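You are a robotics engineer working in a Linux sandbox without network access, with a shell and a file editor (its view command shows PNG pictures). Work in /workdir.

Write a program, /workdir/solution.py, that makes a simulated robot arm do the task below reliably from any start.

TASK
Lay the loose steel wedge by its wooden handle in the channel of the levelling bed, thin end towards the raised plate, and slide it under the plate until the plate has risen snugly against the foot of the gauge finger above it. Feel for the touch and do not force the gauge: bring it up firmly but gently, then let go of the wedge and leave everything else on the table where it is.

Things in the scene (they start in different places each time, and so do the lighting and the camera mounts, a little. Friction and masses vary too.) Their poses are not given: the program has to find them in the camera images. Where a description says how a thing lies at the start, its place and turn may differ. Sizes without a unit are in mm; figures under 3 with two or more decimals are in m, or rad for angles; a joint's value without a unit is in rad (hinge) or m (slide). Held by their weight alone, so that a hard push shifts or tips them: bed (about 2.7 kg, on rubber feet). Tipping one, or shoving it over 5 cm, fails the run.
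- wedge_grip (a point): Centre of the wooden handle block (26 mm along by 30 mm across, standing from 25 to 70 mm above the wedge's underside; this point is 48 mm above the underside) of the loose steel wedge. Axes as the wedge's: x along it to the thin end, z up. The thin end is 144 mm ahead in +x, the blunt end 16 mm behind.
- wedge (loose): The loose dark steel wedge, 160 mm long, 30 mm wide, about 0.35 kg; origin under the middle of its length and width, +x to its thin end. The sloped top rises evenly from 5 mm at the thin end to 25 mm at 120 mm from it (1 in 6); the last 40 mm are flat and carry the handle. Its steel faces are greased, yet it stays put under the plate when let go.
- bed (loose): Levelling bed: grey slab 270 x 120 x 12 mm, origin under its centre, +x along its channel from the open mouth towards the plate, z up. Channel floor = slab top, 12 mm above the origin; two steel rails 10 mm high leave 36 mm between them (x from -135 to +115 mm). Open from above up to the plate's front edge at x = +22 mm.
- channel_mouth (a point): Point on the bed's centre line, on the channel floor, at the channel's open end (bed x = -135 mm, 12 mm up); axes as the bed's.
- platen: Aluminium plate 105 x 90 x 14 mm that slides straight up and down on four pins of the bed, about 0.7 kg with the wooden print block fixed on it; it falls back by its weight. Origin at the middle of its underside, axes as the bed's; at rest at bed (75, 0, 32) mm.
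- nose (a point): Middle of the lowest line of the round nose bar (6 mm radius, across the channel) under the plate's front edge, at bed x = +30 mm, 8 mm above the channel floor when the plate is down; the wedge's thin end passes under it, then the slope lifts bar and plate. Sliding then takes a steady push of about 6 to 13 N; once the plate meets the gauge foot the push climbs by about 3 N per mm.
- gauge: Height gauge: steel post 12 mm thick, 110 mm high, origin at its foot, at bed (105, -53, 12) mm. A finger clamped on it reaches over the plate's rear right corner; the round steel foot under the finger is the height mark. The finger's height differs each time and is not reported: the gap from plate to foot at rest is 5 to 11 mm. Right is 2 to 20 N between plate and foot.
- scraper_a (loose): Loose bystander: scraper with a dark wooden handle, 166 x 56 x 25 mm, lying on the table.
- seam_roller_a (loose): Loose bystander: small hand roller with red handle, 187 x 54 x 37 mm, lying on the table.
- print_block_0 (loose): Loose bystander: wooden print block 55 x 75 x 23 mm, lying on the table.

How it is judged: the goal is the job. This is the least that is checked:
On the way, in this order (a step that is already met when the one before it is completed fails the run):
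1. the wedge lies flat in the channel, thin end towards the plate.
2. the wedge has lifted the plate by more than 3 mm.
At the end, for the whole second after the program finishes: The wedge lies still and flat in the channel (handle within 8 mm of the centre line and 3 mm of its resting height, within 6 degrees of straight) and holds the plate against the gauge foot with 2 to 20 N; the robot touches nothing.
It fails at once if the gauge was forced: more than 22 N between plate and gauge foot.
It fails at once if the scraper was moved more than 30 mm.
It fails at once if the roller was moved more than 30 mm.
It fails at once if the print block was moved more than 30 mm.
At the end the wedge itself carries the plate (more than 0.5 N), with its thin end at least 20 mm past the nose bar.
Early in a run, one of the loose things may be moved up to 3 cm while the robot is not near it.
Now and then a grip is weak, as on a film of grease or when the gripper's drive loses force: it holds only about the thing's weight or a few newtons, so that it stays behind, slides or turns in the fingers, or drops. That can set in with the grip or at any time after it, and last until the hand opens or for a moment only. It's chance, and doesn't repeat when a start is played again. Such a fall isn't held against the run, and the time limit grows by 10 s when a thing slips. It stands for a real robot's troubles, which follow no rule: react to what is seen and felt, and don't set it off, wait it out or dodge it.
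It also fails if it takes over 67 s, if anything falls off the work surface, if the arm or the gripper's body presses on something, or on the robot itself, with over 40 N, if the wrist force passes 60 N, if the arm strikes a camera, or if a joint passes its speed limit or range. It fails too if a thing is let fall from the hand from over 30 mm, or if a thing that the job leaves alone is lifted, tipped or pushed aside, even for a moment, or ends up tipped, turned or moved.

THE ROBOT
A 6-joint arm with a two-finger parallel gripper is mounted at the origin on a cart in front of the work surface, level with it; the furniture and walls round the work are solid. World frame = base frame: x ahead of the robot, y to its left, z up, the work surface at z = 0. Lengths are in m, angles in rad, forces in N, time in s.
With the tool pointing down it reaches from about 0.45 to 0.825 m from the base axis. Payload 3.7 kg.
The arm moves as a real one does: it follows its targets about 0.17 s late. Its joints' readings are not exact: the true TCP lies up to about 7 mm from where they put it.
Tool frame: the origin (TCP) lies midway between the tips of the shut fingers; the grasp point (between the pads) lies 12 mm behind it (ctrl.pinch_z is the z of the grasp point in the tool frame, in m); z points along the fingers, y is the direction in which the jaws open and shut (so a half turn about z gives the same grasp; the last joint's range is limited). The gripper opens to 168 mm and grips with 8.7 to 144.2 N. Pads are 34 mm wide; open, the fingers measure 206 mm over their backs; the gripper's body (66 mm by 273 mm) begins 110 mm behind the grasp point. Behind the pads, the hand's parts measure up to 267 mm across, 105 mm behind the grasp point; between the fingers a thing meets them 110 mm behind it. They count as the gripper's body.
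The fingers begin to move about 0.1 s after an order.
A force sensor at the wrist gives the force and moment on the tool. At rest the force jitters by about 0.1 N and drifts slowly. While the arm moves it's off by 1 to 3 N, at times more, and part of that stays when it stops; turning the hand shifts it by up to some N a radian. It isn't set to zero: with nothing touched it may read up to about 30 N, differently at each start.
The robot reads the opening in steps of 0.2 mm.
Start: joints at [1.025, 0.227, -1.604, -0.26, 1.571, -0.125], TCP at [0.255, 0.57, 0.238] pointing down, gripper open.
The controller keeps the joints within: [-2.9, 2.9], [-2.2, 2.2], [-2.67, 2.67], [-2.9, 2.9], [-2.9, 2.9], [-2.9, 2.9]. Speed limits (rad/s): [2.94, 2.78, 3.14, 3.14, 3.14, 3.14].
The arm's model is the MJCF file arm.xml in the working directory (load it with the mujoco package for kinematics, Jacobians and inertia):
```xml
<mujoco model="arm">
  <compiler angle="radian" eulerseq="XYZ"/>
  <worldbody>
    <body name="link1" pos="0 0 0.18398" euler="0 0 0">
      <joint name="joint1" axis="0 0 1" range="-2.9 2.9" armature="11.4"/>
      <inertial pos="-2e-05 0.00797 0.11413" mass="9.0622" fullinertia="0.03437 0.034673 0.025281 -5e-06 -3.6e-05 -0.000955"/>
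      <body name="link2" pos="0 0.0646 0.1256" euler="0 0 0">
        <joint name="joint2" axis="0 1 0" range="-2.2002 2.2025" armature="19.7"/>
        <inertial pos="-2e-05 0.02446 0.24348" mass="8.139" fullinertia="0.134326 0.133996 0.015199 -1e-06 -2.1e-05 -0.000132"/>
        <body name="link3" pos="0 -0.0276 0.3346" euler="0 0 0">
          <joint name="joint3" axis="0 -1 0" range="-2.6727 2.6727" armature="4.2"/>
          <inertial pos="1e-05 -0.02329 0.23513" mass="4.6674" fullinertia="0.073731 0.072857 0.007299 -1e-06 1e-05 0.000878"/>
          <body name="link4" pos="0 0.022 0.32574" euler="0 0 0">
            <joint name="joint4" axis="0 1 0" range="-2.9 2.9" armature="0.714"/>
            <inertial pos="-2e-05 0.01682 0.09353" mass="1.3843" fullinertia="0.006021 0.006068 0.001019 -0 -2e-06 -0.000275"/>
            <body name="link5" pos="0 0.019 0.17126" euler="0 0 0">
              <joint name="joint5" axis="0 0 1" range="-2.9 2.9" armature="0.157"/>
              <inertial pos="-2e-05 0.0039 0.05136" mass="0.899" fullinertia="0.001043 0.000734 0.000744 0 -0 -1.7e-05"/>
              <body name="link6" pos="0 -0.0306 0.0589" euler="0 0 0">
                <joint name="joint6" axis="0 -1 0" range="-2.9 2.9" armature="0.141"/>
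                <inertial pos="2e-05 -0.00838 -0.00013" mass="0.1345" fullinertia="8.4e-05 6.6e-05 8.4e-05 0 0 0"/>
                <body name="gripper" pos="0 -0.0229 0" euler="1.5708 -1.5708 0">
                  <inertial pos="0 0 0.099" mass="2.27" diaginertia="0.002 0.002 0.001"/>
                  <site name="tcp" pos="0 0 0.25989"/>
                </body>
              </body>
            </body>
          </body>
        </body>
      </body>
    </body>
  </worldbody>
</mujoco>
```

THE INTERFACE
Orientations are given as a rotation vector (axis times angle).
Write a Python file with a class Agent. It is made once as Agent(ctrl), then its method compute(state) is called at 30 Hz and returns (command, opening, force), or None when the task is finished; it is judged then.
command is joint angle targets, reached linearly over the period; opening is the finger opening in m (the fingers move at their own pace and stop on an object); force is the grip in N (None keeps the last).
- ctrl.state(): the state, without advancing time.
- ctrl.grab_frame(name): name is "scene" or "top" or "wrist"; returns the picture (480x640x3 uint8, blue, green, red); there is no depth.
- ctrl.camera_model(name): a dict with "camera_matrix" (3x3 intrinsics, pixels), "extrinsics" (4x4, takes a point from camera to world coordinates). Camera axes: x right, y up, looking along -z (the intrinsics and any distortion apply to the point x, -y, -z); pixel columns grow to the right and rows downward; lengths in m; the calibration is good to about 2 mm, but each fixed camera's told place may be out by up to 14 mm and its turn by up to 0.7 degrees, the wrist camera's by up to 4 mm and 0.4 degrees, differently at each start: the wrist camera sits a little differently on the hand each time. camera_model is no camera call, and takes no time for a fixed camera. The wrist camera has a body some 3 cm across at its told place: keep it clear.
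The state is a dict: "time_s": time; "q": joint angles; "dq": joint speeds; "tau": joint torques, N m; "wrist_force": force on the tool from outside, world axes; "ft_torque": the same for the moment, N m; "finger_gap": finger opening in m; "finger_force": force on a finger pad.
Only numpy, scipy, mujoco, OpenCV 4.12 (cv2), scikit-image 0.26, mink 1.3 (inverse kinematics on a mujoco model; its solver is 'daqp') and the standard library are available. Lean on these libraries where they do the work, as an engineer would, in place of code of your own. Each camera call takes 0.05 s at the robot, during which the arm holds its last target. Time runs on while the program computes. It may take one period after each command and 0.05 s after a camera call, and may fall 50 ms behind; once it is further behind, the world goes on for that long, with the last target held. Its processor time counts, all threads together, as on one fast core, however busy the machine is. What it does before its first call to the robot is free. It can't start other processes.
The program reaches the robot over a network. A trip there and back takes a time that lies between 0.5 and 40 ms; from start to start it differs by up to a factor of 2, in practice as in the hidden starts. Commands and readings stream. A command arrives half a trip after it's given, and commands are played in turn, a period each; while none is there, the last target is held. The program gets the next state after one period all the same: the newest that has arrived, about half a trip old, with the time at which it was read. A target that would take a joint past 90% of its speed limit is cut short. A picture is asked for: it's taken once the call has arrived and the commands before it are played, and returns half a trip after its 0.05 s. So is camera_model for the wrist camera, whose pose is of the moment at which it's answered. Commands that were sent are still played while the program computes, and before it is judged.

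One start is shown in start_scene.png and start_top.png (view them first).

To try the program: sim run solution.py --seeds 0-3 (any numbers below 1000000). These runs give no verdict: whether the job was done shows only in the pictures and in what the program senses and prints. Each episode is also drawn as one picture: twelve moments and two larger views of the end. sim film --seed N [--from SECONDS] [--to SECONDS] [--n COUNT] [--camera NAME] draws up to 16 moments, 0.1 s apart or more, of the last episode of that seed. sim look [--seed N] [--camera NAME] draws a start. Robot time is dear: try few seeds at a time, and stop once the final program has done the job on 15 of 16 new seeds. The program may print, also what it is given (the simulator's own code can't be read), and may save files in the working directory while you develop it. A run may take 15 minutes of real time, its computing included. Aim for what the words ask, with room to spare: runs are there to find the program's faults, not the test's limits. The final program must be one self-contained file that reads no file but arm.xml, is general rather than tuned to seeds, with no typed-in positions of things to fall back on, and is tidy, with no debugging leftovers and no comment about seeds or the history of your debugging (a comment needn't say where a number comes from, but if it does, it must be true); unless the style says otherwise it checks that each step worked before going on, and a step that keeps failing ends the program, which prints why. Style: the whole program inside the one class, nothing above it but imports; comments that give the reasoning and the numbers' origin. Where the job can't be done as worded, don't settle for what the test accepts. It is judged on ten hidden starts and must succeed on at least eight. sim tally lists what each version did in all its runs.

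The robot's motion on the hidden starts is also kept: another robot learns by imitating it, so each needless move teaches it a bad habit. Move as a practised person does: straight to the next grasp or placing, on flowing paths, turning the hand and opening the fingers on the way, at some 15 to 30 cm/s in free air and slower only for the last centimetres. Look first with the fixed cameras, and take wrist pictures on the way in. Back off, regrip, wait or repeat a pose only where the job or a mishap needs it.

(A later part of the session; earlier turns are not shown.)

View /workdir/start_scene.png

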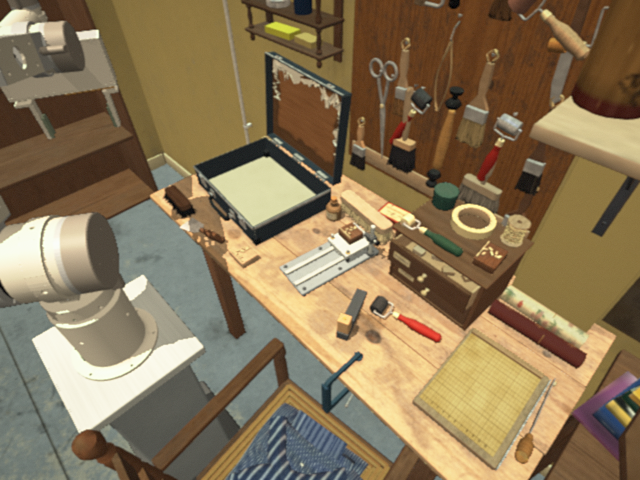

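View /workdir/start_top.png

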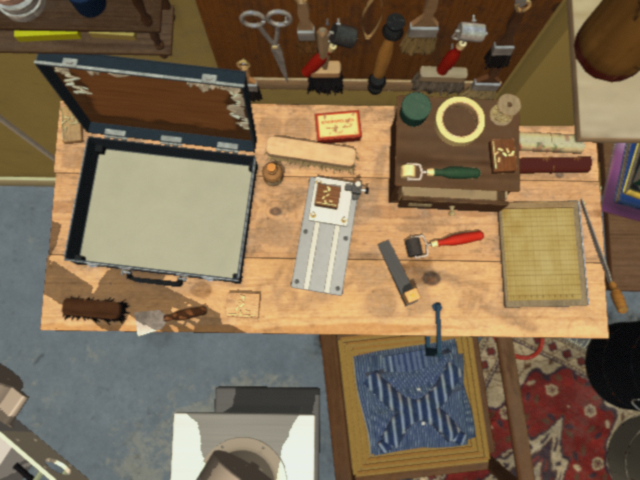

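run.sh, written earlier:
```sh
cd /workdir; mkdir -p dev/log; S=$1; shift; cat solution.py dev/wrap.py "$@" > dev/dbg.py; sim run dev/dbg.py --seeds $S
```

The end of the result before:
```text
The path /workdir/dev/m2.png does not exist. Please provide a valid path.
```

```bash
cd /workdir; rm dev/log/21*; sed -i 's/p = super().choose_grasp(\*a, \*\*k); h = .*/H = super().choose_grasp(*a, **k); h = s.pose_of(H); p = s.hand_on_wedge(H)/; s/; return p$/; return H/' dev/wrap.py; sed -i 's/p=A.choose_grasp()/p=A.hand_on_wedge(A.choose_grasp())/' dev/t4.py
set -o pipefail; OMP_NUM_THREADS=1 python dev/t4.py | cut -d']' -f3- | awk '{printf "%s: %s | ", NR-1, $0} NR%3==0{print ""}' && rm dev/m.png && bash dev/run.sh 0-2 dev/repush.py && python dev/show.py -3 -2 -1
```

View /workdir/dev/m.png

View /workdir/dev/m2.png

```text
0:  room 0.033 [-90. -10.] 0.055 -0.02 | 1:  room 0.026 [ 90. -10.] 0.055 -0.0 | 2:  room 0.042 [-90.  10.] 0.055 -0.04 | 
3:  room 0.092 [90.  0.] 0.055 -0.0 | 4:  room 0.029 [ 90. -10.] 0.055 -0.02 | 5:  room 0.088 [ 90. -10.] 0.055 -0.0 | 
6:  room 0.024 [ 90. -30.] 0.055 -0.0 | 7:  room 0.096 [90.  0.] 0.055 -0.0 | 8:  room 0.027 [ 90. -10.] 0.055 -0.0 | 
9:  room 0.038 [90.  0.] 0.055 -0.0 | 10:  room 0.030 [ 90. -10.] 0.055 -0.02 | 11:  room 0.010 [ 90. -30.] 0.067 -0.0 | 
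12:  room 0.036 [ 90. -30.] 0.055 -0.0 | 13:  room 0.090 [90.  0.] 0.055 -0.0 | 14:  room 0.050 [90.  0.] 0.055 -0.02 | 
15:  room 0.039 [-90. -30.] 0.055 -0.0 | 16:  room 0.024 [ 90. -20.] 0.055 -0.0 | 17:  room 0.061 [90.  0.] 0.055 -0.0 | 
18:  room 0.097 [90.  0.] 0.055 -0.0 | 19:  room 0.014 [-90. -20.] 0.067 -0.0 | 20:  room 0.057 [90.  0.] 0.055 -0.0 | 
21:  room 0.119 [ 90. -30.] 0.055 -0.0 | 22:  room 0.029 [ 90. -10.] 0.055 -0.02 | 23:  room 0.133 [90.  0.] 0.055 -0.0 | 
24:  room 0.015 [-90. -20.] 0.067 -0.0 | 25:  room 0.100 [-90.   0.] 0.055 -0.0 | 26:  room 0.028 [90.  0.] 0.055 -0.0 | 
27:  room 0.025 [ 90. -30.] 0.055 -0.0 | 28:  room 0.011 [-90. -20.] 0.067 -0.0 | 29:  room 0.051 [90.  0.] 0.055 -0.0 | 
30:  room 0.101 [90.  0.] 0.055 -0.0 | 31:  room 0.160 [90.  0.] 0.055 -0.0 | 32:  room 0.023 [ 0. 20.] 0.055 -0.02 | 
33:  room 0.032 [-90. -20.] 0.055 -0.0 | 34:  room 0.028 [90.  0.] 0.055 -0.0 | 35:  room 0.130 [90.  0.] 0.055 -0.0 | 
36:  room 0.052 [-90.  10.] 0.055 -0.0 | 37:  room 0.076 [ 90. -10.] 0.055 -0.0 | 38:  room 0.065 [ 90. -10.] 0.055 -0.0 | 
39:  room 0.036 [-90. -20.] 0.055 -0.0 | 40:  room 0.031 [-90. -20.] 0.055 -0.0 | 41:  room 0.050 [ 90. -10.] 0.055 -0.0 | 
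42:  room 0.014 [-90. -10.] 0.067 -0.0 | 43:  room 0.041 [90.  0.] 0.055 -0.0 | 44:  room 0.091 [90.  0.] 0.055 -0.0 | 
45:  room 0.014 [-90. -10.] 0.067 -0.0 | 46:  room 0.090 [-90.   0.] 0.055 -0.0 | 47:  room 0.027 [ 90. -20.] 0.055 -0.0 | 
48:  room 0.084 [90.  0.] 0.055 -0.0 | 49:  room 0.058 [90.  0.] 0.055 -0.0 | 50:  room 0.090 [90.  0.] 0.055 -0.0 | 
51:  room 0.031 [ 90. -10.] 0.055 -0.0 | 52:  room 0.038 [-90.   0.] 0.055 -0.0 | 53:  room 0.086 [90.  0.] 0.055 -0.0 | 
54:  room 0.080 [90.  0.] 0.055 -0.0 | 55:  room 0.070 [90.  0.] 0.055 -0.0 | 56:  room 0.038 [-90.   0.] 0.055 -0.0 | 
57:  room 0.039 [ 90. -10.] 0.055 -0.02 | 58:  room 0.023 [ 90. -30.] 0.055 -0.0 | 59:  room 0.027 [ 90. -10.] 0.055 -0.02 | 
seed 0: ran (36.74 s, 0.58 s of it while the program computed)
  peaks (forces smoothed over 0.04 s; joint_speed as a share of its limit): {'wrist_N': 23.61, 'joint_speed': 0.38}
  printed:
      grasp [-90. -10.] 0.055 room 0.033 [ 0.448 -0.496 -0.     6.92 ] [ 0.574 -0.189 -0.    -0.222]
    0.00 reach 
      fit wedge 0.84 [ 444.9 -483.6   -6.3] [396.2   0.    0. ]
      grasp [-90. -10.] 0.055 room 0.032 [ 0.445 -0.484 -0.006  6.916] [ 0.574 -0.189 -0.006 -0.222]
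      fit wedge 0.91 [ 446.8 -479.3   -7.2] [396.3   0.    0. ]
    5.83 grasp 
      fit wedge 0.94 [ 446.  -479.9  -10.2] [396.9   0.    0. ]
    6.26 lift [-0.00881627 -0.00150777]
      fit wedge 0.96 [ 436.3 -478.9   16.9] [36.8  0.   0.3]
       hold 0.96 [ 0.6  0.7 -1.5 -0.9]
    7.23 carry 
      fit bed 0.84 [ 561.7 -187.4   -4. ] [-12.5   0.    0. ]
      fit wedge 0.94 [ 434.5 -211.4   58.6] [-4.6 -0.   0.1]
       hold 0.94 [ 3.5 -0.3 -0.  -1.8]
      fit bed 0.88 [ 561.8 -187.9   -4.1] [-12.6   0.    0. ]
      fit wedge 1.00 [ 431.2 -158.8   56.7] [-12.6  -0.2  -0. ]
       hold 1.0 [ 1.  -0.3 -0.1 -1.9]
    10.16 lay 
    12.39 slide 
    The plate is against the gauge: the push climbed from 4.4 to 11.1 N.
    17.16 finish 
      fit wedge 0.97 [ 501.9 -175.9    3.9] [-12.6   0.6  -0.4]
    Mishap: the wedge is not where it was let go
    21.56 put_down 
    22.37 look_again 
      fit wedge 0.95 [ 502.9 -174.8    5.2] [-12.7   0.    0. ]
      fit wedge 0.95 [ 502.9 -174.8    5.3] [347.3   0.    0. ]
      fit wedge 0.95 [ 502.9 -174.8    5.2] [-12.7   0.    0. ]
      fit wedge 0.95 [ 502.9 -174.8    5.2] [347.3   0.    0. ]
      fit wedge 0.95 [ 502.9 -174.8    5.2] [-12.7   0.    0. ]
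      fit wedge 0.62 [ 502.  -175.5    8.4] [343.7   0.    0. ]
      grasp [-90.   0.] 0.055 room 0.076 [ 0.503 -0.175  0.005  6.062] [ 0.562 -0.188 -0.004 -0.22 ]
    23.20 reach 
      fit wedge 0.92 [ 502.9 -174.7    4.6] [347.6   0.    0. ]
      grasp [-90.   0.] 0.055 room 0.077 [ 0.503 -0.175  0.005  6.066] [ 0.562 -0.188 -0.004 -0.22 ]
      fit wedge 0.98 [ 503.1 -174.3    2.5] [347.2   0.    0. ]
    25.27 grasp 
      fit wedge 0.93 [ 501.4 -173.1    3.6] [347.1   0.    0. ]
    26.20 slide 
    The plate is against the gauge: the push climbed from 4.9 to 12.5 N.
    31.52 finish 
      fit wedge 0.94 [ 501.9 -173.5   -0.2] [-12.2   0.5  -0.1]
    35.35  
    log 2183322944
seed 1: ran (24.74 s, 0.33 s of it while the program computed)
  peaks (forces smoothed over 0.04 s; joint_speed as a share of its limit): {'wrist_N': 24.08, 'joint_speed': 0.46}
  printed:
      grasp [ 90. -20.] 0.055 room 0.041 [ 0.478 -0.381 -0.     4.003] [ 0.55  -0.116 -0.     0.197]
    0.00 reach 
      fit wedge 0.59 [ 481.4 -399.4   -8. ] [229.4   0.    0. ]
      grasp [ 90. -20.] 0.055 room 0.039 [ 0.481 -0.399 -0.008  4.004] [ 0.55  -0.116 -0.008  0.197]
      fit wedge 0.86 [ 474.3 -417.6   -8.5] [229.3   0.    0. ]
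    5.39 grasp 
      fit wedge 0.95 [ 474.3 -417.5   -9.4] [229.2   0.    0. ]
    5.83 lift [0. 0.]
      fit wedge 0.95 [ 473.3 -416.7   17.5] [-130.7    0.    -0.2]
       hold 0.95 [-0.3 -0.1 -0.5  1.4]
    6.42 carry 
      fit bed 0.77 [ 555.8 -133.9   -9.1] [11.3  0.   0. ]
      fit wedge 0.89 [ 420.8 -170.4   58.4] [-3.6  0.1  0.1]
       hold 0.89 [-1.   0.4  2.9  2. ]
      fit bed 0.80 [ 556.8 -136.4   -9.5] [10.9  0.   0. ]
      fit wedge 0.16 [ 507.8 -143.1   52.9] [10.9  0.   0. ]
       hold 0.16 [85.6 17.1  2.8 -6.2]
    9.83 lay 
    11.47 slide 
    The plate is against the gauge: the push climbed from 5.2 to 13.4 N.
    18.53 finish 
      fit wedge 0.70 [ 520.1 -144.     4.4] [14.1  0.9  0.2]
    23.37  
    log 2183323287
seed 2: ran (21.47 s, 1.02 s of it while the program computed)
  peaks (forces smoothed over 0.04 s; joint_speed as a share of its limit): {'wrist_N': 16.95, 'joint_speed': 0.27}
  printed:
      grasp [-90.  10.] 0.055 room 0.045 [ 0.515 -0.303 -0.     3.457] [ 0.539 -0.179 -0.    -0.18 ]
    0.00 reach 
      fit wedge 0.10 [ 507.5 -208.7   -0. ] [233.8   0.    0. ]
    Mishap: the wedge is not where it was expected
    3.60 put_down 
    4.41 look_again 
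      fit wedge 0.92 [ 499.7 -307.5   -7.7] [198.2   0.    0. ]
      fit wedge 0.22 [ 492.5 -224.    11.9] [252.8   0.    0. ]
      fit wedge 0.92 [ 499.7 -307.5   -7.7] [558.2   0.    0. ]
      fit wedge 0.22 [ 493.7 -224.1   11.9] [252.1   0.    0. ]
      fit wedge 0.19 [ 479.5 -220.7   11.9] [261.1   0.    0. ]
      fit wedge 0.13 [ 469.7 -218.6   11.9] [267.1   0.    0. ]
      grasp [-90.   0.] 0.055 room 0.026 [ 0.5   -0.307 -0.008  9.743] [ 0.539 -0.179 -0.    -0.18 ]
    5.54 reach 
      fit wedge 0.93 [ 499.5 -307.6   -8.5] [558.1   0.    0. ]
      grasp [-90.   0.] 0.055 room 0.026 [ 0.499 -0.308 -0.008  9.741] [ 0.539 -0.179 -0.001 -0.18 ]
      fit wedge 0.92 [ 500.1 -307.4   -8.3] [558.2   0.    0. ]
    7.66 grasp 
      fit wedge 0.96 [ 500.3 -308.2   -8.4] [557.9   0.    0. ]
    8.09 lift [0. 0.]
    Mishap: the hand bumped into something
    8.46 put_down 
    9.79 look_again 
      fit wedge 0.94 [ 500.3 -305.3   -7.7] [-161.9    0.     0. ]
      fit wedge 0.94 [ 500.3 -305.3   -7.7] [-161.9    0.     0. ]
      fit wedge 0.94 [ 500.3 -305.3   -7.7] [198.1   0.    0. ]
      fit wedge 0.05 [ 448.9 -205.9   11.2] [-79.4   0.    0. ]
      fit wedge 0.18 [ 474.9 -220.8   11.4] [-94.6   0.    0. ]
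      fit wedge 0.24 [ 482.7 -222.8   11.2] [-100.2    0.     0. ]
      grasp [-90.   0.] 0.055 room 0.027 [ 0.5   -0.305 -0.008 -2.826] [ 0.539 -0.179 -0.001 -0.18 ]
    10.72 reach 
      fit wedge 0.95 [ 500.5 -305.6   -7.8] [-161.9    0.     0. ]
      grasp [-90.   0.] 0.055 room 0.027 [ 0.5   -0.306 -0.008 -2.826] [ 0.539 -0.179 -0.001 -0.18 ]
      fit wedge 0.92 [ 500.4 -305.6   -8.8] [-161.8    0.     0. ]
    12.82 grasp 
      fit wedge 0.96 [ 500.3 -306.9   -9. ] [-162.    0.    0.]
    13.26 lift [0. 0.]
    Mishap: the hand bumped into something
    13.66 put_down 
    14.99 look_again 
      fit wedge 0.95 [ 499.1 -302.6   -7.4] [-161.9    0.     0. ]
      fit wedge 0.95 [ 499.1 -302.6   -7.4] [-161.9    0.     0. ]
      fit wedge 0.95 [ 499.1 -302.6   -7.4] [198.1   0.    0. ]
      fit wedge 0.07 [ 447.6 -205.3   11.2] [-79.2   0.    0. ]
      fit wedge 0.12 [ 516.9 -225.6   10.9] [-125.1    0.     0. ]
      fit wedge 0.18 [ 473.9 -220.5   11.4] [-94.7   0.    0. ]
      grasp [-90.   0.] 0.055 room 0.030 [ 0.499 -0.303 -0.007 -2.826] [ 0.539 -0.179 -0.001 -0.18 ]
    15.93 reach 
      fit wedge 0.95 [ 499.4 -303.    -7.8] [-162.    0.    0.]
      grasp [-90.   0.] 0.055 room 0.030 [ 0.499 -0.303 -0.008 -2.827] [ 0.539 -0.179 -0.001 -0.18 ]
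      fit wedge 0.92 [ 499.2 -302.9   -8. ] [-161.8    0.     0. ]
    18.01 grasp 
      fit wedge 0.96 [ 499.7 -303.7   -8.1] [-162.1    0.     0. ]
    18.44 lift [0. 0.]
    Mishap: the hand bumped into something
    18.82 put_down 
    Giving up: four attempts went wrong
    20.15  
    log 2183322115
seed 0 drawn, picture: /workdir/pics/film_10_0.png
seed 1 drawn, picture: /workdir/pics/film_10_1.png
seed 2 drawn, picture: /workdir/pics/film_10_2.png
3 run
```

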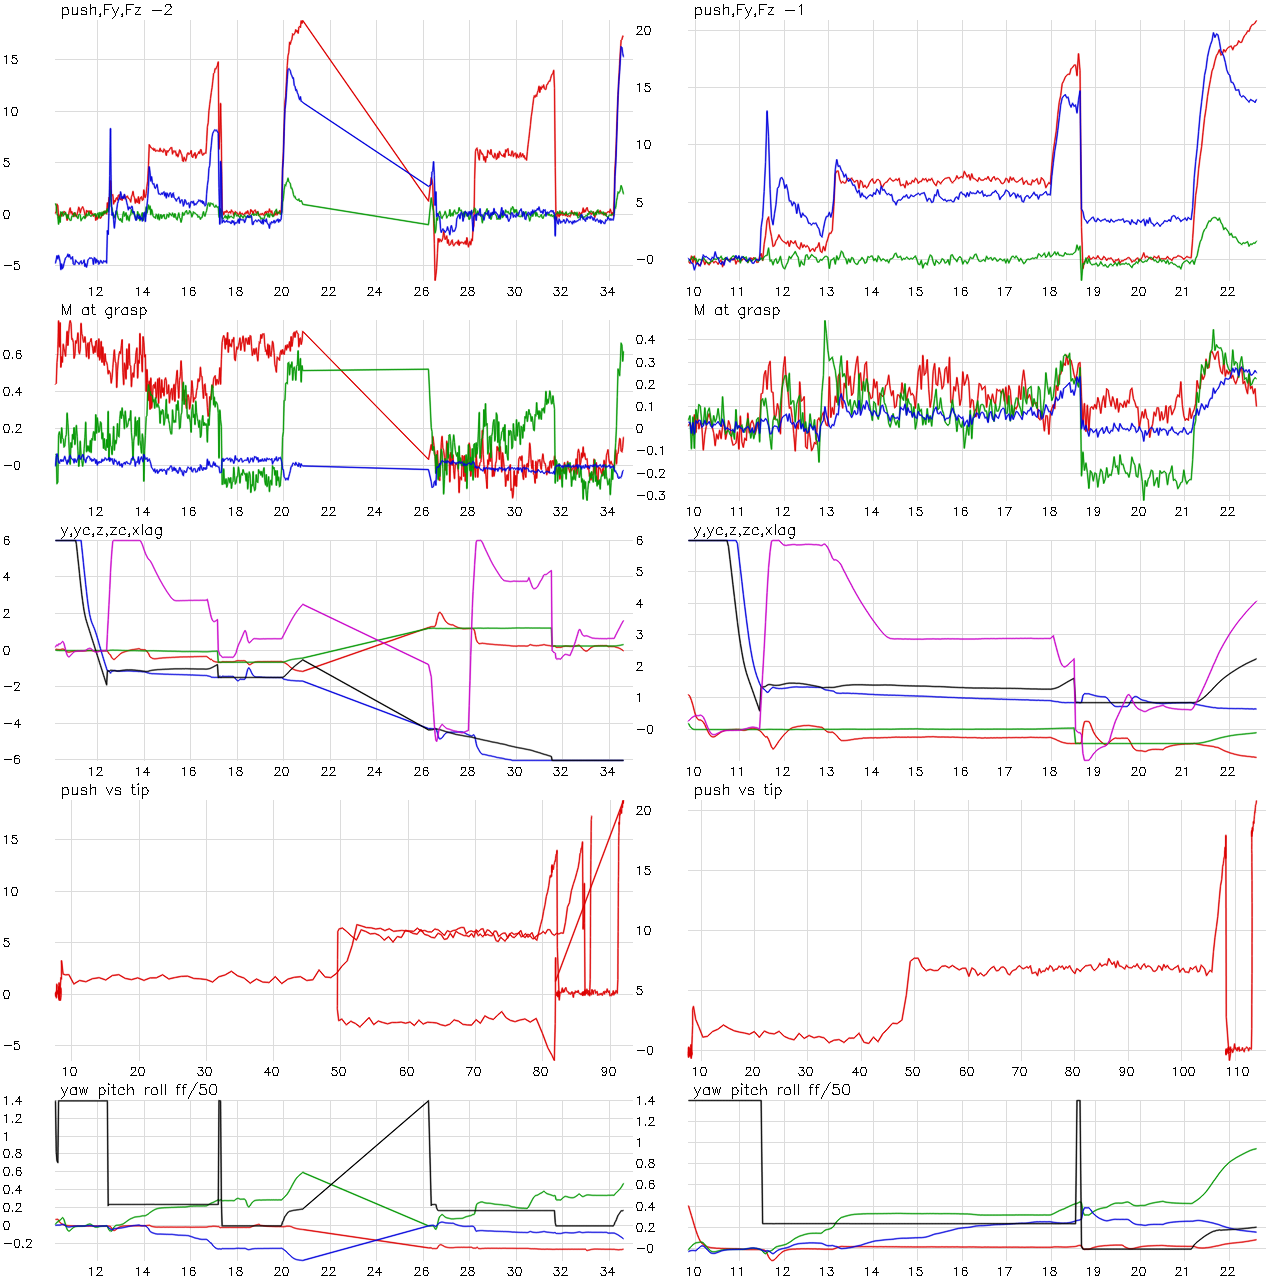

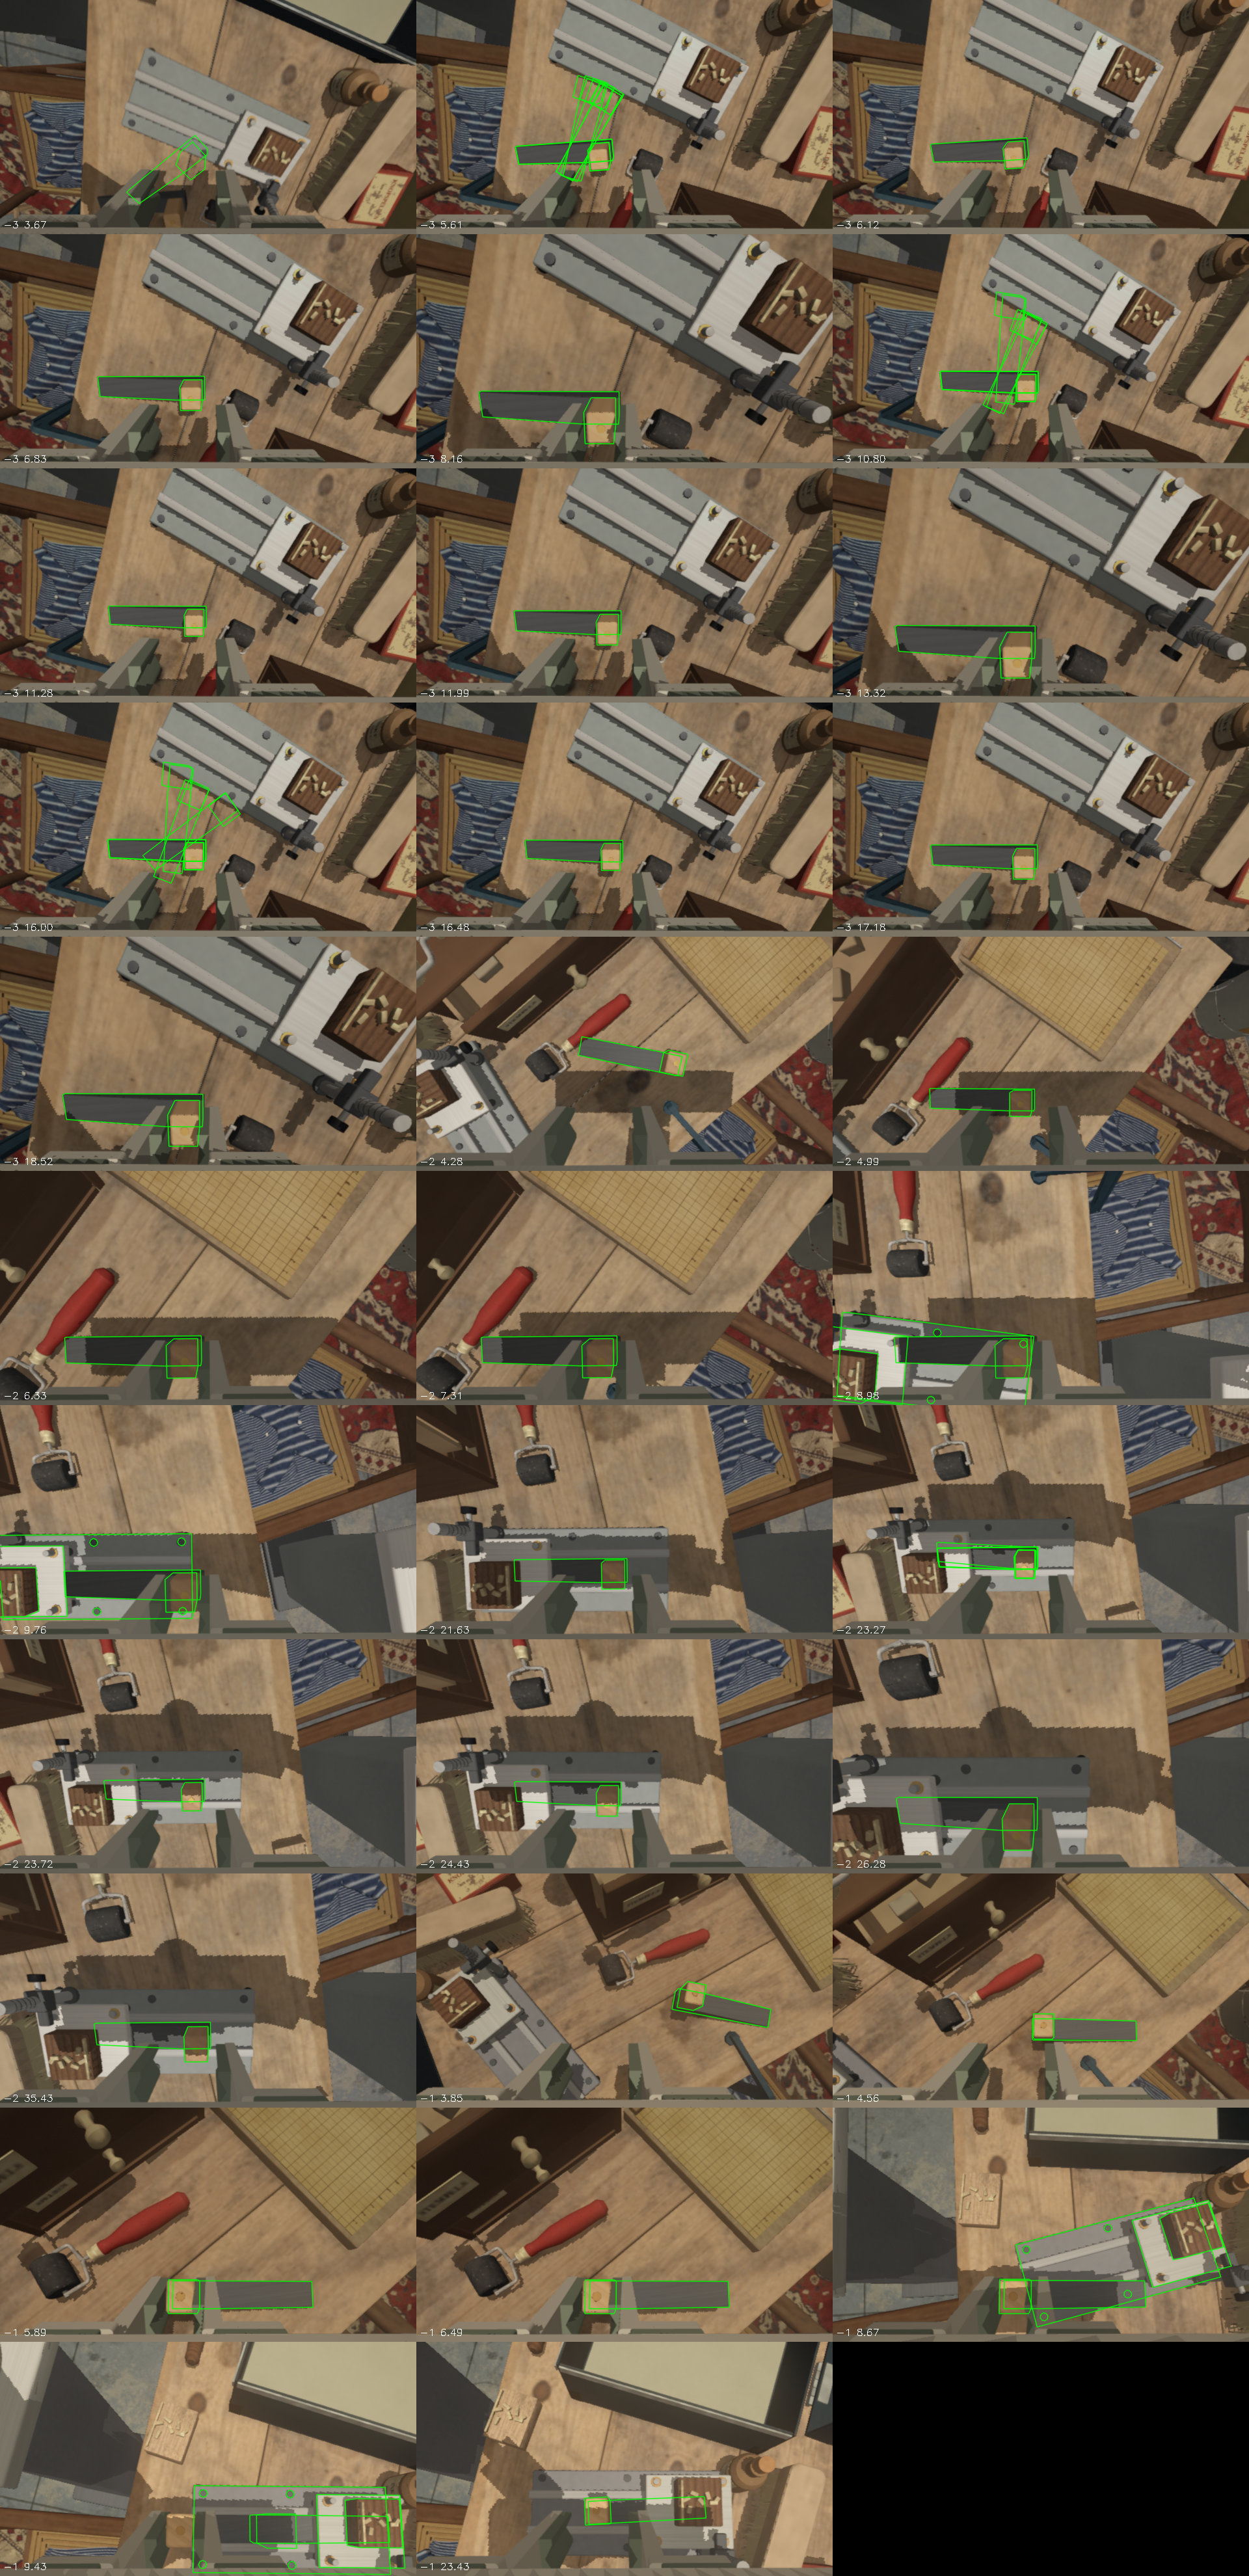

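```bash
cd /workdir; cat > dev/raw.py <<'E'
from t4 import *
from plot import *
A=Agent(C(0));L,V,F=pickle.load(open(f'dev/log/{sys.argv[1]}.pkl','rb'));S=[l for l in L if float(sys.argv[2])<l['time_s']<float(sys.argv[3])]
t=[l['time_s'] for l in S];P=np.array([A.hand(l['q'])[:3,3] for l in S])
cv2.imwrite('dev/m.png',np.vstack([plot(t,[l['wrist_force']-S[0]['wrist_force'] for l in S],'F',1200,220),plot(t,[l['ft_torque']-S[0]['ft_torque'] for l in S],'M',1200,200),plot(t,(P-P[0])*1000,'pos',1200,200),plot(t,np.linalg.norm(np.gradient(P,t,axis=0),axis=1),'speed',1200,160),plot(t,[(l['finger_gap']*1000,l['finger_force']) for l in S],'gap,force',1200,200)]))
E
python dev/raw.py 2183322115 7.3 9.5; sim film --seed 1 --from 3.2 --to 4.8 --n 9 --camera wrist
```

View /workdir/dev/m.png

```text
picture: /workdir/pics/part_0_1.png
```

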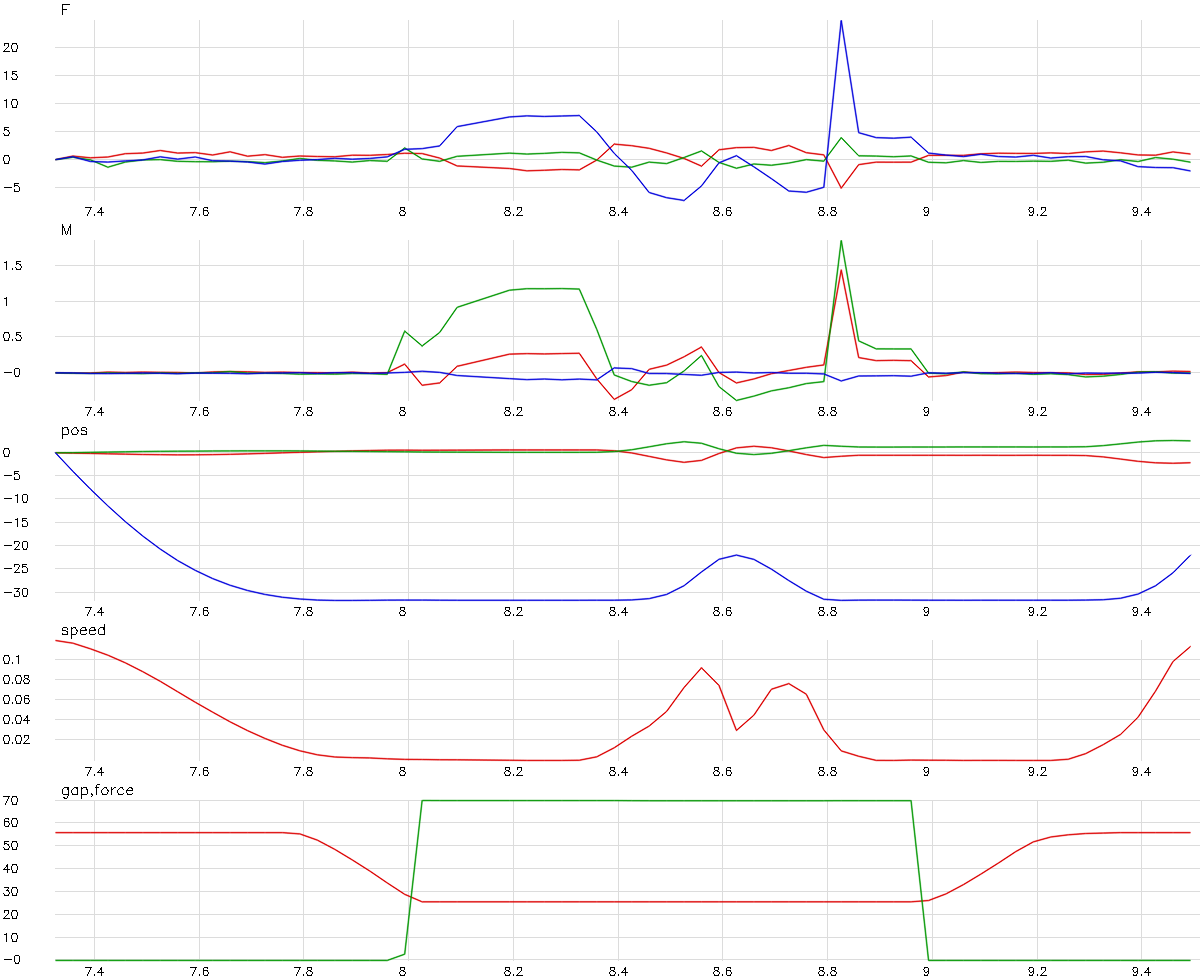

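View /workdir/pics/part_0_1.png

```bash
cd /workdir; python - <<'E'
import sys;sys.path.insert(0,'dev')
from t4 import *
A=Agent(C(0));L,V,F=pickle.load(open('dev/log/2183323287.pkl','rb'));T=[]
for f in F[:2]:
    I,K,E,st=V[f[0]];v=A.view(I,K,E);c=A.project(v,A.apply(A.frame(f[2][1]),(.06,0,0)))*4
    for J in(I,cv2.cvtColor((v.grey*255).astype('u1'),8)):
        Z=cv2.resize(J,None,fx=4,fy=4,interpolation=2);draw(A,v,A.wedge_shape,F[0][2][1],Z,4);draw(A,v,A.wedge_shape,F[1][2][1],Z,4,(255,0,255));T.append(cv2.getRectSubPix(Z,(850,500),tuple(c)))
cv2.imwrite('dev/m.png',np.vstack([np.hstack(T[:2]),np.hstack(T[2:])]))
print([round(l['time_s'],3) for l in L if 3.6<l['time_s']<4.1],V[F[0][0]][3]['time_s'])
E
```

View /workdir/dev/m.png

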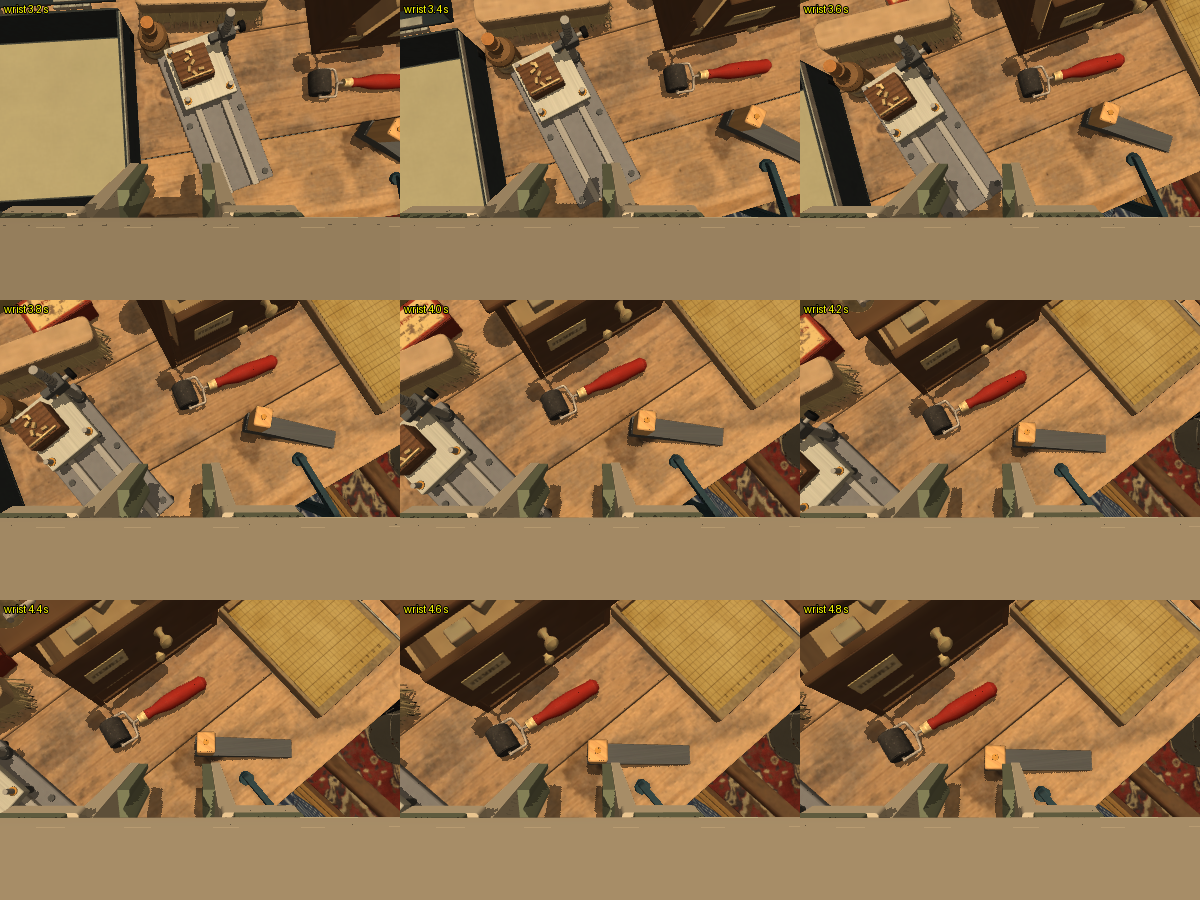

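```text
[3.617, 3.65, 3.683, 3.717, 3.75, 3.783, 3.95, 3.983, 4.017, 4.05, 4.083] 3.85
```

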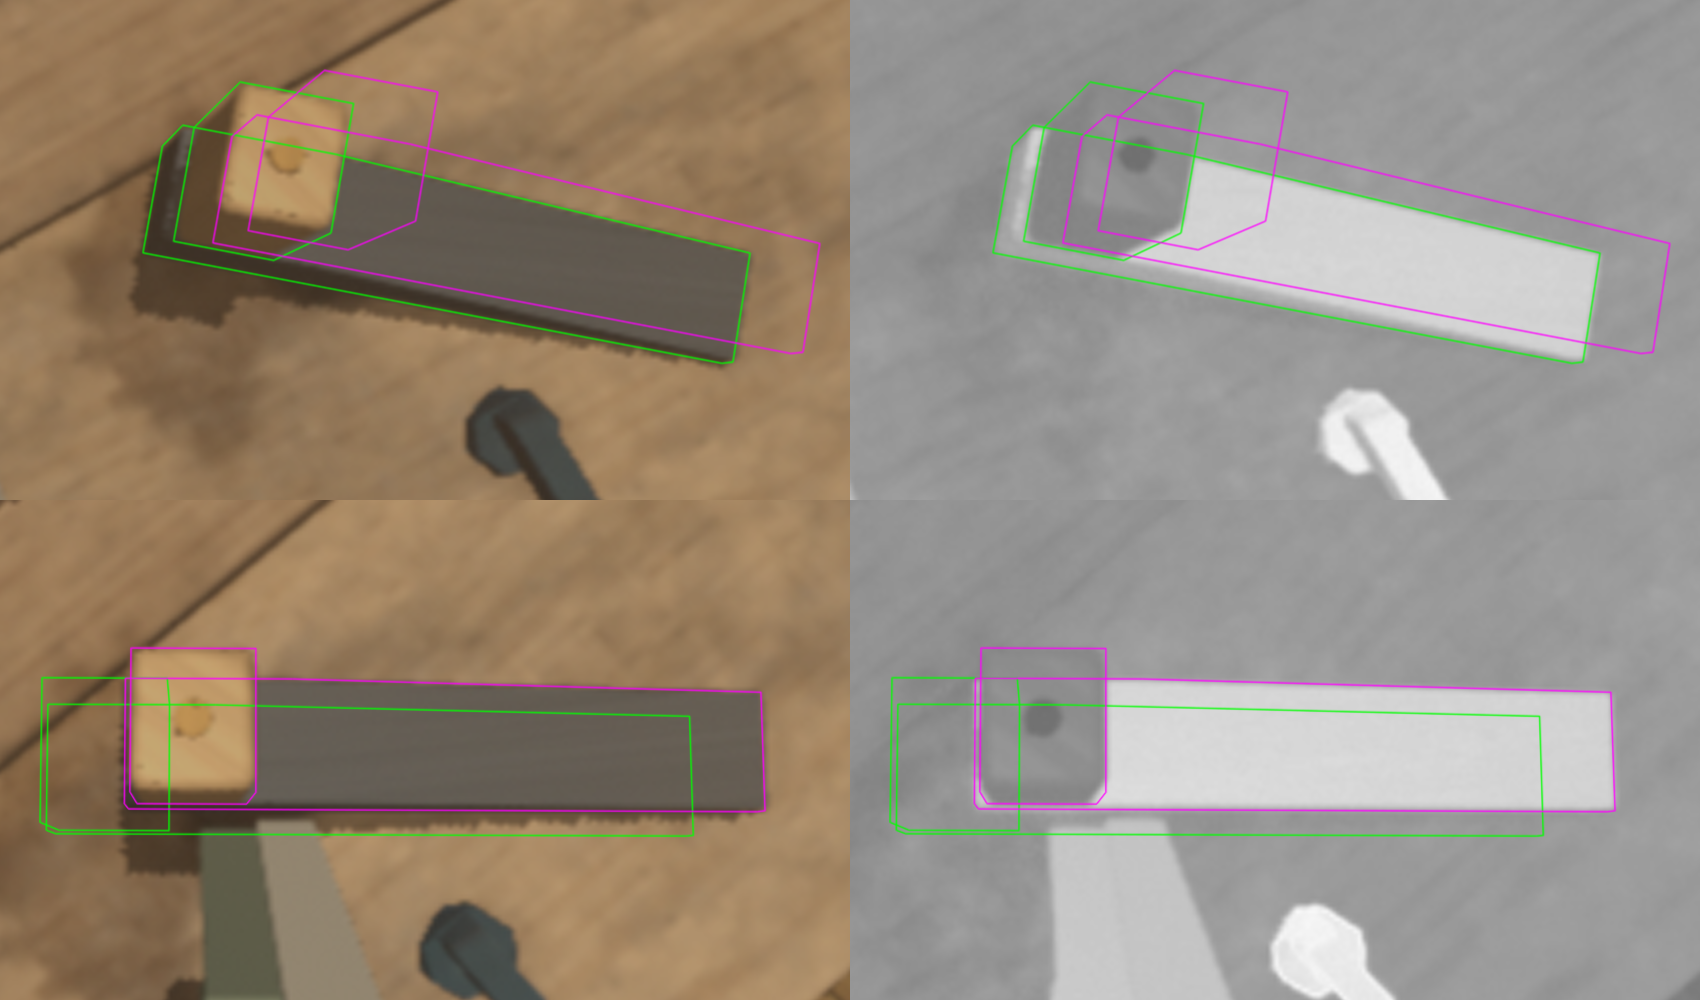

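```bash
cd /workdir; python - <<'E'
s=open('solution.py').read()
def rep(a,b):
    global s
    assert s.count(a)==1,(s.count(a),a); s=s.replace(a,b)
def between(a,b,new):
    global s
    i=s.index(a);j=s.index(b,i) if b else len(s);s=s[:i]+new+s[j:]
between('    def reach(','    def grasp(','''    def reach(self):
        """Swing over to the wedge and come down round its handle, correcting the aim on the way."""
        hold = self.choose_grasp()
        hover = self.hand_on_wedge(hold, back=0.12)
        # A straight line may pass nearer the base than the arm's 0.45 m: bow it outwards.
        half_way = (self.goal()[:2] + hover[:2]) / 2
        least = min(0.47, np.hypot(*hover[:2]), np.hypot(*self.goal()[:2]))
        self.move(hover, self.time_to(hover), half_way * max(0.0, least / np.hypot(*half_way) - 1))
        yield from self.play(leaving=0.6)
        self.move(self.hand_on_wedge(hold, back=0.095), 0.9)
        while self.strokes and not self.wedge_in_sight():
            yield self.command()

        expected = self.wedge
        self.see_wedge(self.wrist_view(), 0.07, range(-24, 25, 6))
        if not self.chest_placed:
            # Up to about 15 mm of the difference is the top camera's error, which the chest shares.
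            self.chest[:3] += np.clip(self.wedge[:3] - expected[:3], -0.015, 0.015)
            self.bed[2] = self.chest[2]
            self.chest_placed = True
        yield from self.wait(2 * self.DT)     # spreads the computing, so that the arm keeps moving
        hold = self.choose_grasp()
        hover = self.hand_on_wedge(hold, back=0.095)
        self.move(hover, self.time_to(hover))
        yield from self.play(leaving=0.8)
        self.move(self.hand_on_wedge(hold), 1.5)
        yield from self.play(leaving=0.95)

        for _ in range(4):
            expected, view = self.wedge, self.wrist_view()
            self.see_wedge(view, 0.04, range(-18, 19, 6))
            if np.linalg.norm(self.wedge[:2] - expected[:2]) < 0.008:
                break
            # It has just been moved: stay above the handle until it is seen to lie still.
            self.move(self.hand_on_wedge(hold, back=0.05), 0.7)
            yield from self.play(leaving=0.35)
        self.way_out = self.find_way_out(view)
        # The closing fingers nudge the wedge by the camera's error: aim so that any nudge is
        # away from a close neighbour.
        pick = self.hand_on_wedge(hold)
        jaws = self.frame(pick)[:2, 1]
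        pick[:2] += jaws * np.clip(jaws @ self.way_out, -0.003, 0.003)
        self.move(pick, 0.4 + np.linalg.norm((pick - self.goal())[:3]) / 0.1)
        yield from self.play(leaving=0.1)

''')
rep('''            yield from self.play(leaving=0.2)
        # A wedge picked''','''            yield from self.wait(0.35)
        # A wedge picked''')
rep('''        yield from self.play(leaving=0.3)
        self.check_hold(self.wrist_view())''','''        yield from self.wait(0.45)
        self.check_fingers()
        self.check_hold(self.wrist_view())''')
between('''        # A light grip lets''','''        if self.tip_x() > self.NOSE_X + 0.004''','')
rep('''        # Bearing down with 2.5 N''','''        # The lightest grip that bears the push lets the plate seat the wedge flat. One on the
        # handle's sides pushes by friction alone and must be firmer.
        self.grip = max(12.0, -0.9 * self.felt()[0]) * (1.0 if abs(self.held[1, 0]) > 0.7 else 2.5)
        # Bearing down with 2.5 N''')
rep("self.opening, self.grip = self.OPENING, self.CARRY_GRIP\n        for _","self.opening = self.OPENING\n        for _")
between('    def in_channel(','    def check_fingers','''    def in_channel(self, wedge):
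        """Whether the wedge lies level between the rails (not 10 mm up on them), thin end forwards."""
        x, y, z, *angles = self.pose_of(np.linalg.inv(self.frame(self.bed)) @ self.frame(wedge))
        return -0.17 < x < 0.02 and abs(y) < 0.006 and z < self.FLOOR + 0.006 and max(np.abs(angles)) < 0.07

''')
between('    def see_wedge(','    def see_bed(','''    def wedge_in_sight(self):
        """Whether a wrist picture would now show the blade clear of the gripper (rows 285 and on)."""
        camera = SimpleNamespace(projection=self.projection(self.wrist_matrix, self.hand() @ self.mount))
        pixels = self.project(camera, self.apply(self.frame(self.wedge), self.wedge_shape[0][0]))
        return ((pixels > (40, 10)) & (pixels < (600, 285))).all()

    def see_wedge(self, view, reach, turns):
        """Update the wedge's pose from a wrist picture."""
        self.mark_bed(view)
        quality, pose = self.locate(view, self.wedge_shape, self.wedge, reach, turns, self.freedom)
        if quality < 0.45:
            raise self.Mishap("the wedge is not where it was expected")
        self.wedge = pose

    def search_wedge(self, view):
        """Look for a wedge that may have fallen any way round, level or leaning: (quality, pose)."""
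        quality, pose = self.locate(view, self.bed_shape, self.bed, 0.05, range(-12, 13, 4), self.LEVEL)
        if quality > 0.5:
            self.bed = pose
        self.mark_bed(view)
        found = []
        for roll in (0.0, -0.35, 0.35):       # 0.35: one side up on a rail
            start = np.r_[self.wedge[:2], self.bed[2] + self.FLOOR, self.wedge[3], 0, roll]
            for _, guess in self.matches(view, self.wedge_shape, start, 0.12, range(-176, 177, 8))[:3]:
                found.append(self.fit(view, self.wedge_shape, guess, self.ASKEW))
        quality, pose = max(found, key=lambda item: item[0])
        quality, pose = self.fit(view, self.wedge_shape, pose, self.ASKEW)
        # Take it as level unless that fits clearly worse.
        level_quality, level = self.fit(view, self.wedge_shape, np.r_[pose[:4], 0, 0], self.LEVEL)
        return (level_quality, level) if level_quality > quality - 0.07 else (quality, pose)

''')
between('''            try:
                return self.see_wedge(''','''        raise self.GiveUp("the wedge is not to be seen''','''            quality, pose = self.search_wedge(self.wrist_view())
            if quality > 0.55:
                self.wedge, self.freedom = pose, self.ASKEW if pose[4:].any() else self.LEVEL
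                return
''')
rep("reach, turns, depth=True)\n        if quality < 0.4:\n            raise self.Mishap(\"the bed","reach, turns, self.LEVEL)\n        if quality < 0.4:\n            raise self.Mishap(\"the bed")
between("        quality, pose = self.fit(view, self.wedge_shape, expected, depth=True)","    def mark_bed",'''        quality, pose = self.fit(view, self.wedge_shape, expected, self.LEVEL)
        slip = np.linalg.norm(pose[:3] - expected[:3])
        if quality < 0.5 or slip > 0.012:
            raise self.Mishap("the wedge has shifted in the fingers")
        if slip > 0.005:      # more than the fit's own scatter
            self.held = np.linalg.inv(view.hand) @ self.frame(pose)

''')
rep("def locate(self, view, shape, guess, reach, turns, depth=False):","def locate(self, view, shape, guess, reach, turns, free=ON_TABLE):")
rep("return self.fit(view, shape, pose, depth)","return self.fit(view, shape, pose, free)")
between("    def fit(","            points, normals, step = self.outline",'''    def fit(self, view, shape, start, free):
        """Pull the shape's outline onto the picture's edges: (share of it confirmed, pose)."""
        pose, free = start.copy(), list(free)
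        table = self.table_level(view, pose)
        # A weak pull back to the start, one pixel's worth per 3 mm or 0.03 rad, holds whatever
        # the visible edges leave open.
        slack = np.repeat((0.003, 0.03), 3)
        for reach in (8, 5, 3, 2) if 2 in free else (5, 3, 2):
''')
between("            # A 4 mm change of height","            miss = misses",'''            best = least_squares(lambda values: np.r_[clear * misses(values), (values - start[free]) / slack[free]],
                                 pose[free], loss="soft_l1", f_scale=reach / 6, x_scale=slack[free], max_nfev=8)
''')
rep('''    class Mishap''','''    # Which of a pose's values a fit may change. Close up the height is fitted too, which takes
    # out the arm's height error.
    ON_TABLE, LEVEL, ASKEW = (0, 1, 3), (0, 1, 2, 3), (0, 1, 2, 3, 4, 5)

    class Mishap''')
rep("        self.script = self.job()","        self.freedom = self.LEVEL\n        self.script = self.job()")
rep('''            darker = cv2.morphologyEx(np.log(view.light), cv2.MORPH_BLACKHAT, np.ones((int(0.05 * per_metre),) * 2))
''','''            kernel = np.ones((int(0.05 * per_metre),) * 2)
            darker = np.log(cv2.morphologyEx(cv2.convertScaleAbs(view.light), cv2.MORPH_CLOSE, kernel) / view.light)
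''')
rep("        self.spot_quality = quality\n",'''        if quality < 0.8:
            raise self.GiveUp("the wedge is not to be seen")
''')
rep("axis=-1) > 0.35]","axis=-1) > 0.3]")
open('solution.py','w').write(s)
E
sed -i 's/if depth:/if len(depth) > 3:/' dev/wrap.py
cat > dev/t8.py <<'E'
from t4 import *
class B(Agent):
    def locate(s,*a):
        r=super().locate(*a);s.R.append(r);return r
o=[]
for s in range(int(sys.argv[1]),int(sys.argv[2])):
    A=B(C(s));A.R=[];A.state=D['st'];A.q=A.state['q'].copy();A.target=A.pose_of(A.hand());A.survey()
    f=[(a[0]+b[0],np.cos(a[1][3]-A.wedge[3])>.9 and np.linalg.norm((a[1]-A.wedge)[:2])<.02) for a,b in zip(A.R[1::2],A.R[2::2])]
    o.append((s,A.R[0][0],max(q for q,k in f if k),max(q for q,k in f if k)-max(q for q,k in f if not k),*A.chest[:2]))
o=np.array(o);print(o.min(0),o.max(0));print(o[o[:,3].argsort()[:8]])
E
OMP_NUM_THREADS=1 python dev/t8.py 0 60
```

```text
[ 0.      0.6741  1.1138  0.3079  0.6176 -0.3388] [59.      0.9664  1.885   0.9405  0.6696 -0.2868]
[[22.      0.7667  1.1138  0.3079  0.6216 -0.3188]
 [ 8.      0.886   1.1445  0.3222  0.6456 -0.3028]
 [55.      0.9111  1.3816  0.3328  0.6496 -0.2908]
 [52.      0.922   1.7355  0.3415  0.6456 -0.3068]
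 [34.      0.9103  1.2016  0.3499  0.6696 -0.3068]
 [ 6.      0.7725  1.2085  0.3638  0.6456 -0.3108]
 [24.      0.9076  1.3627  0.3646  0.6536 -0.3268]
 [15.      0.8858  1.307   0.3686  0.6536 -0.3228]]
```

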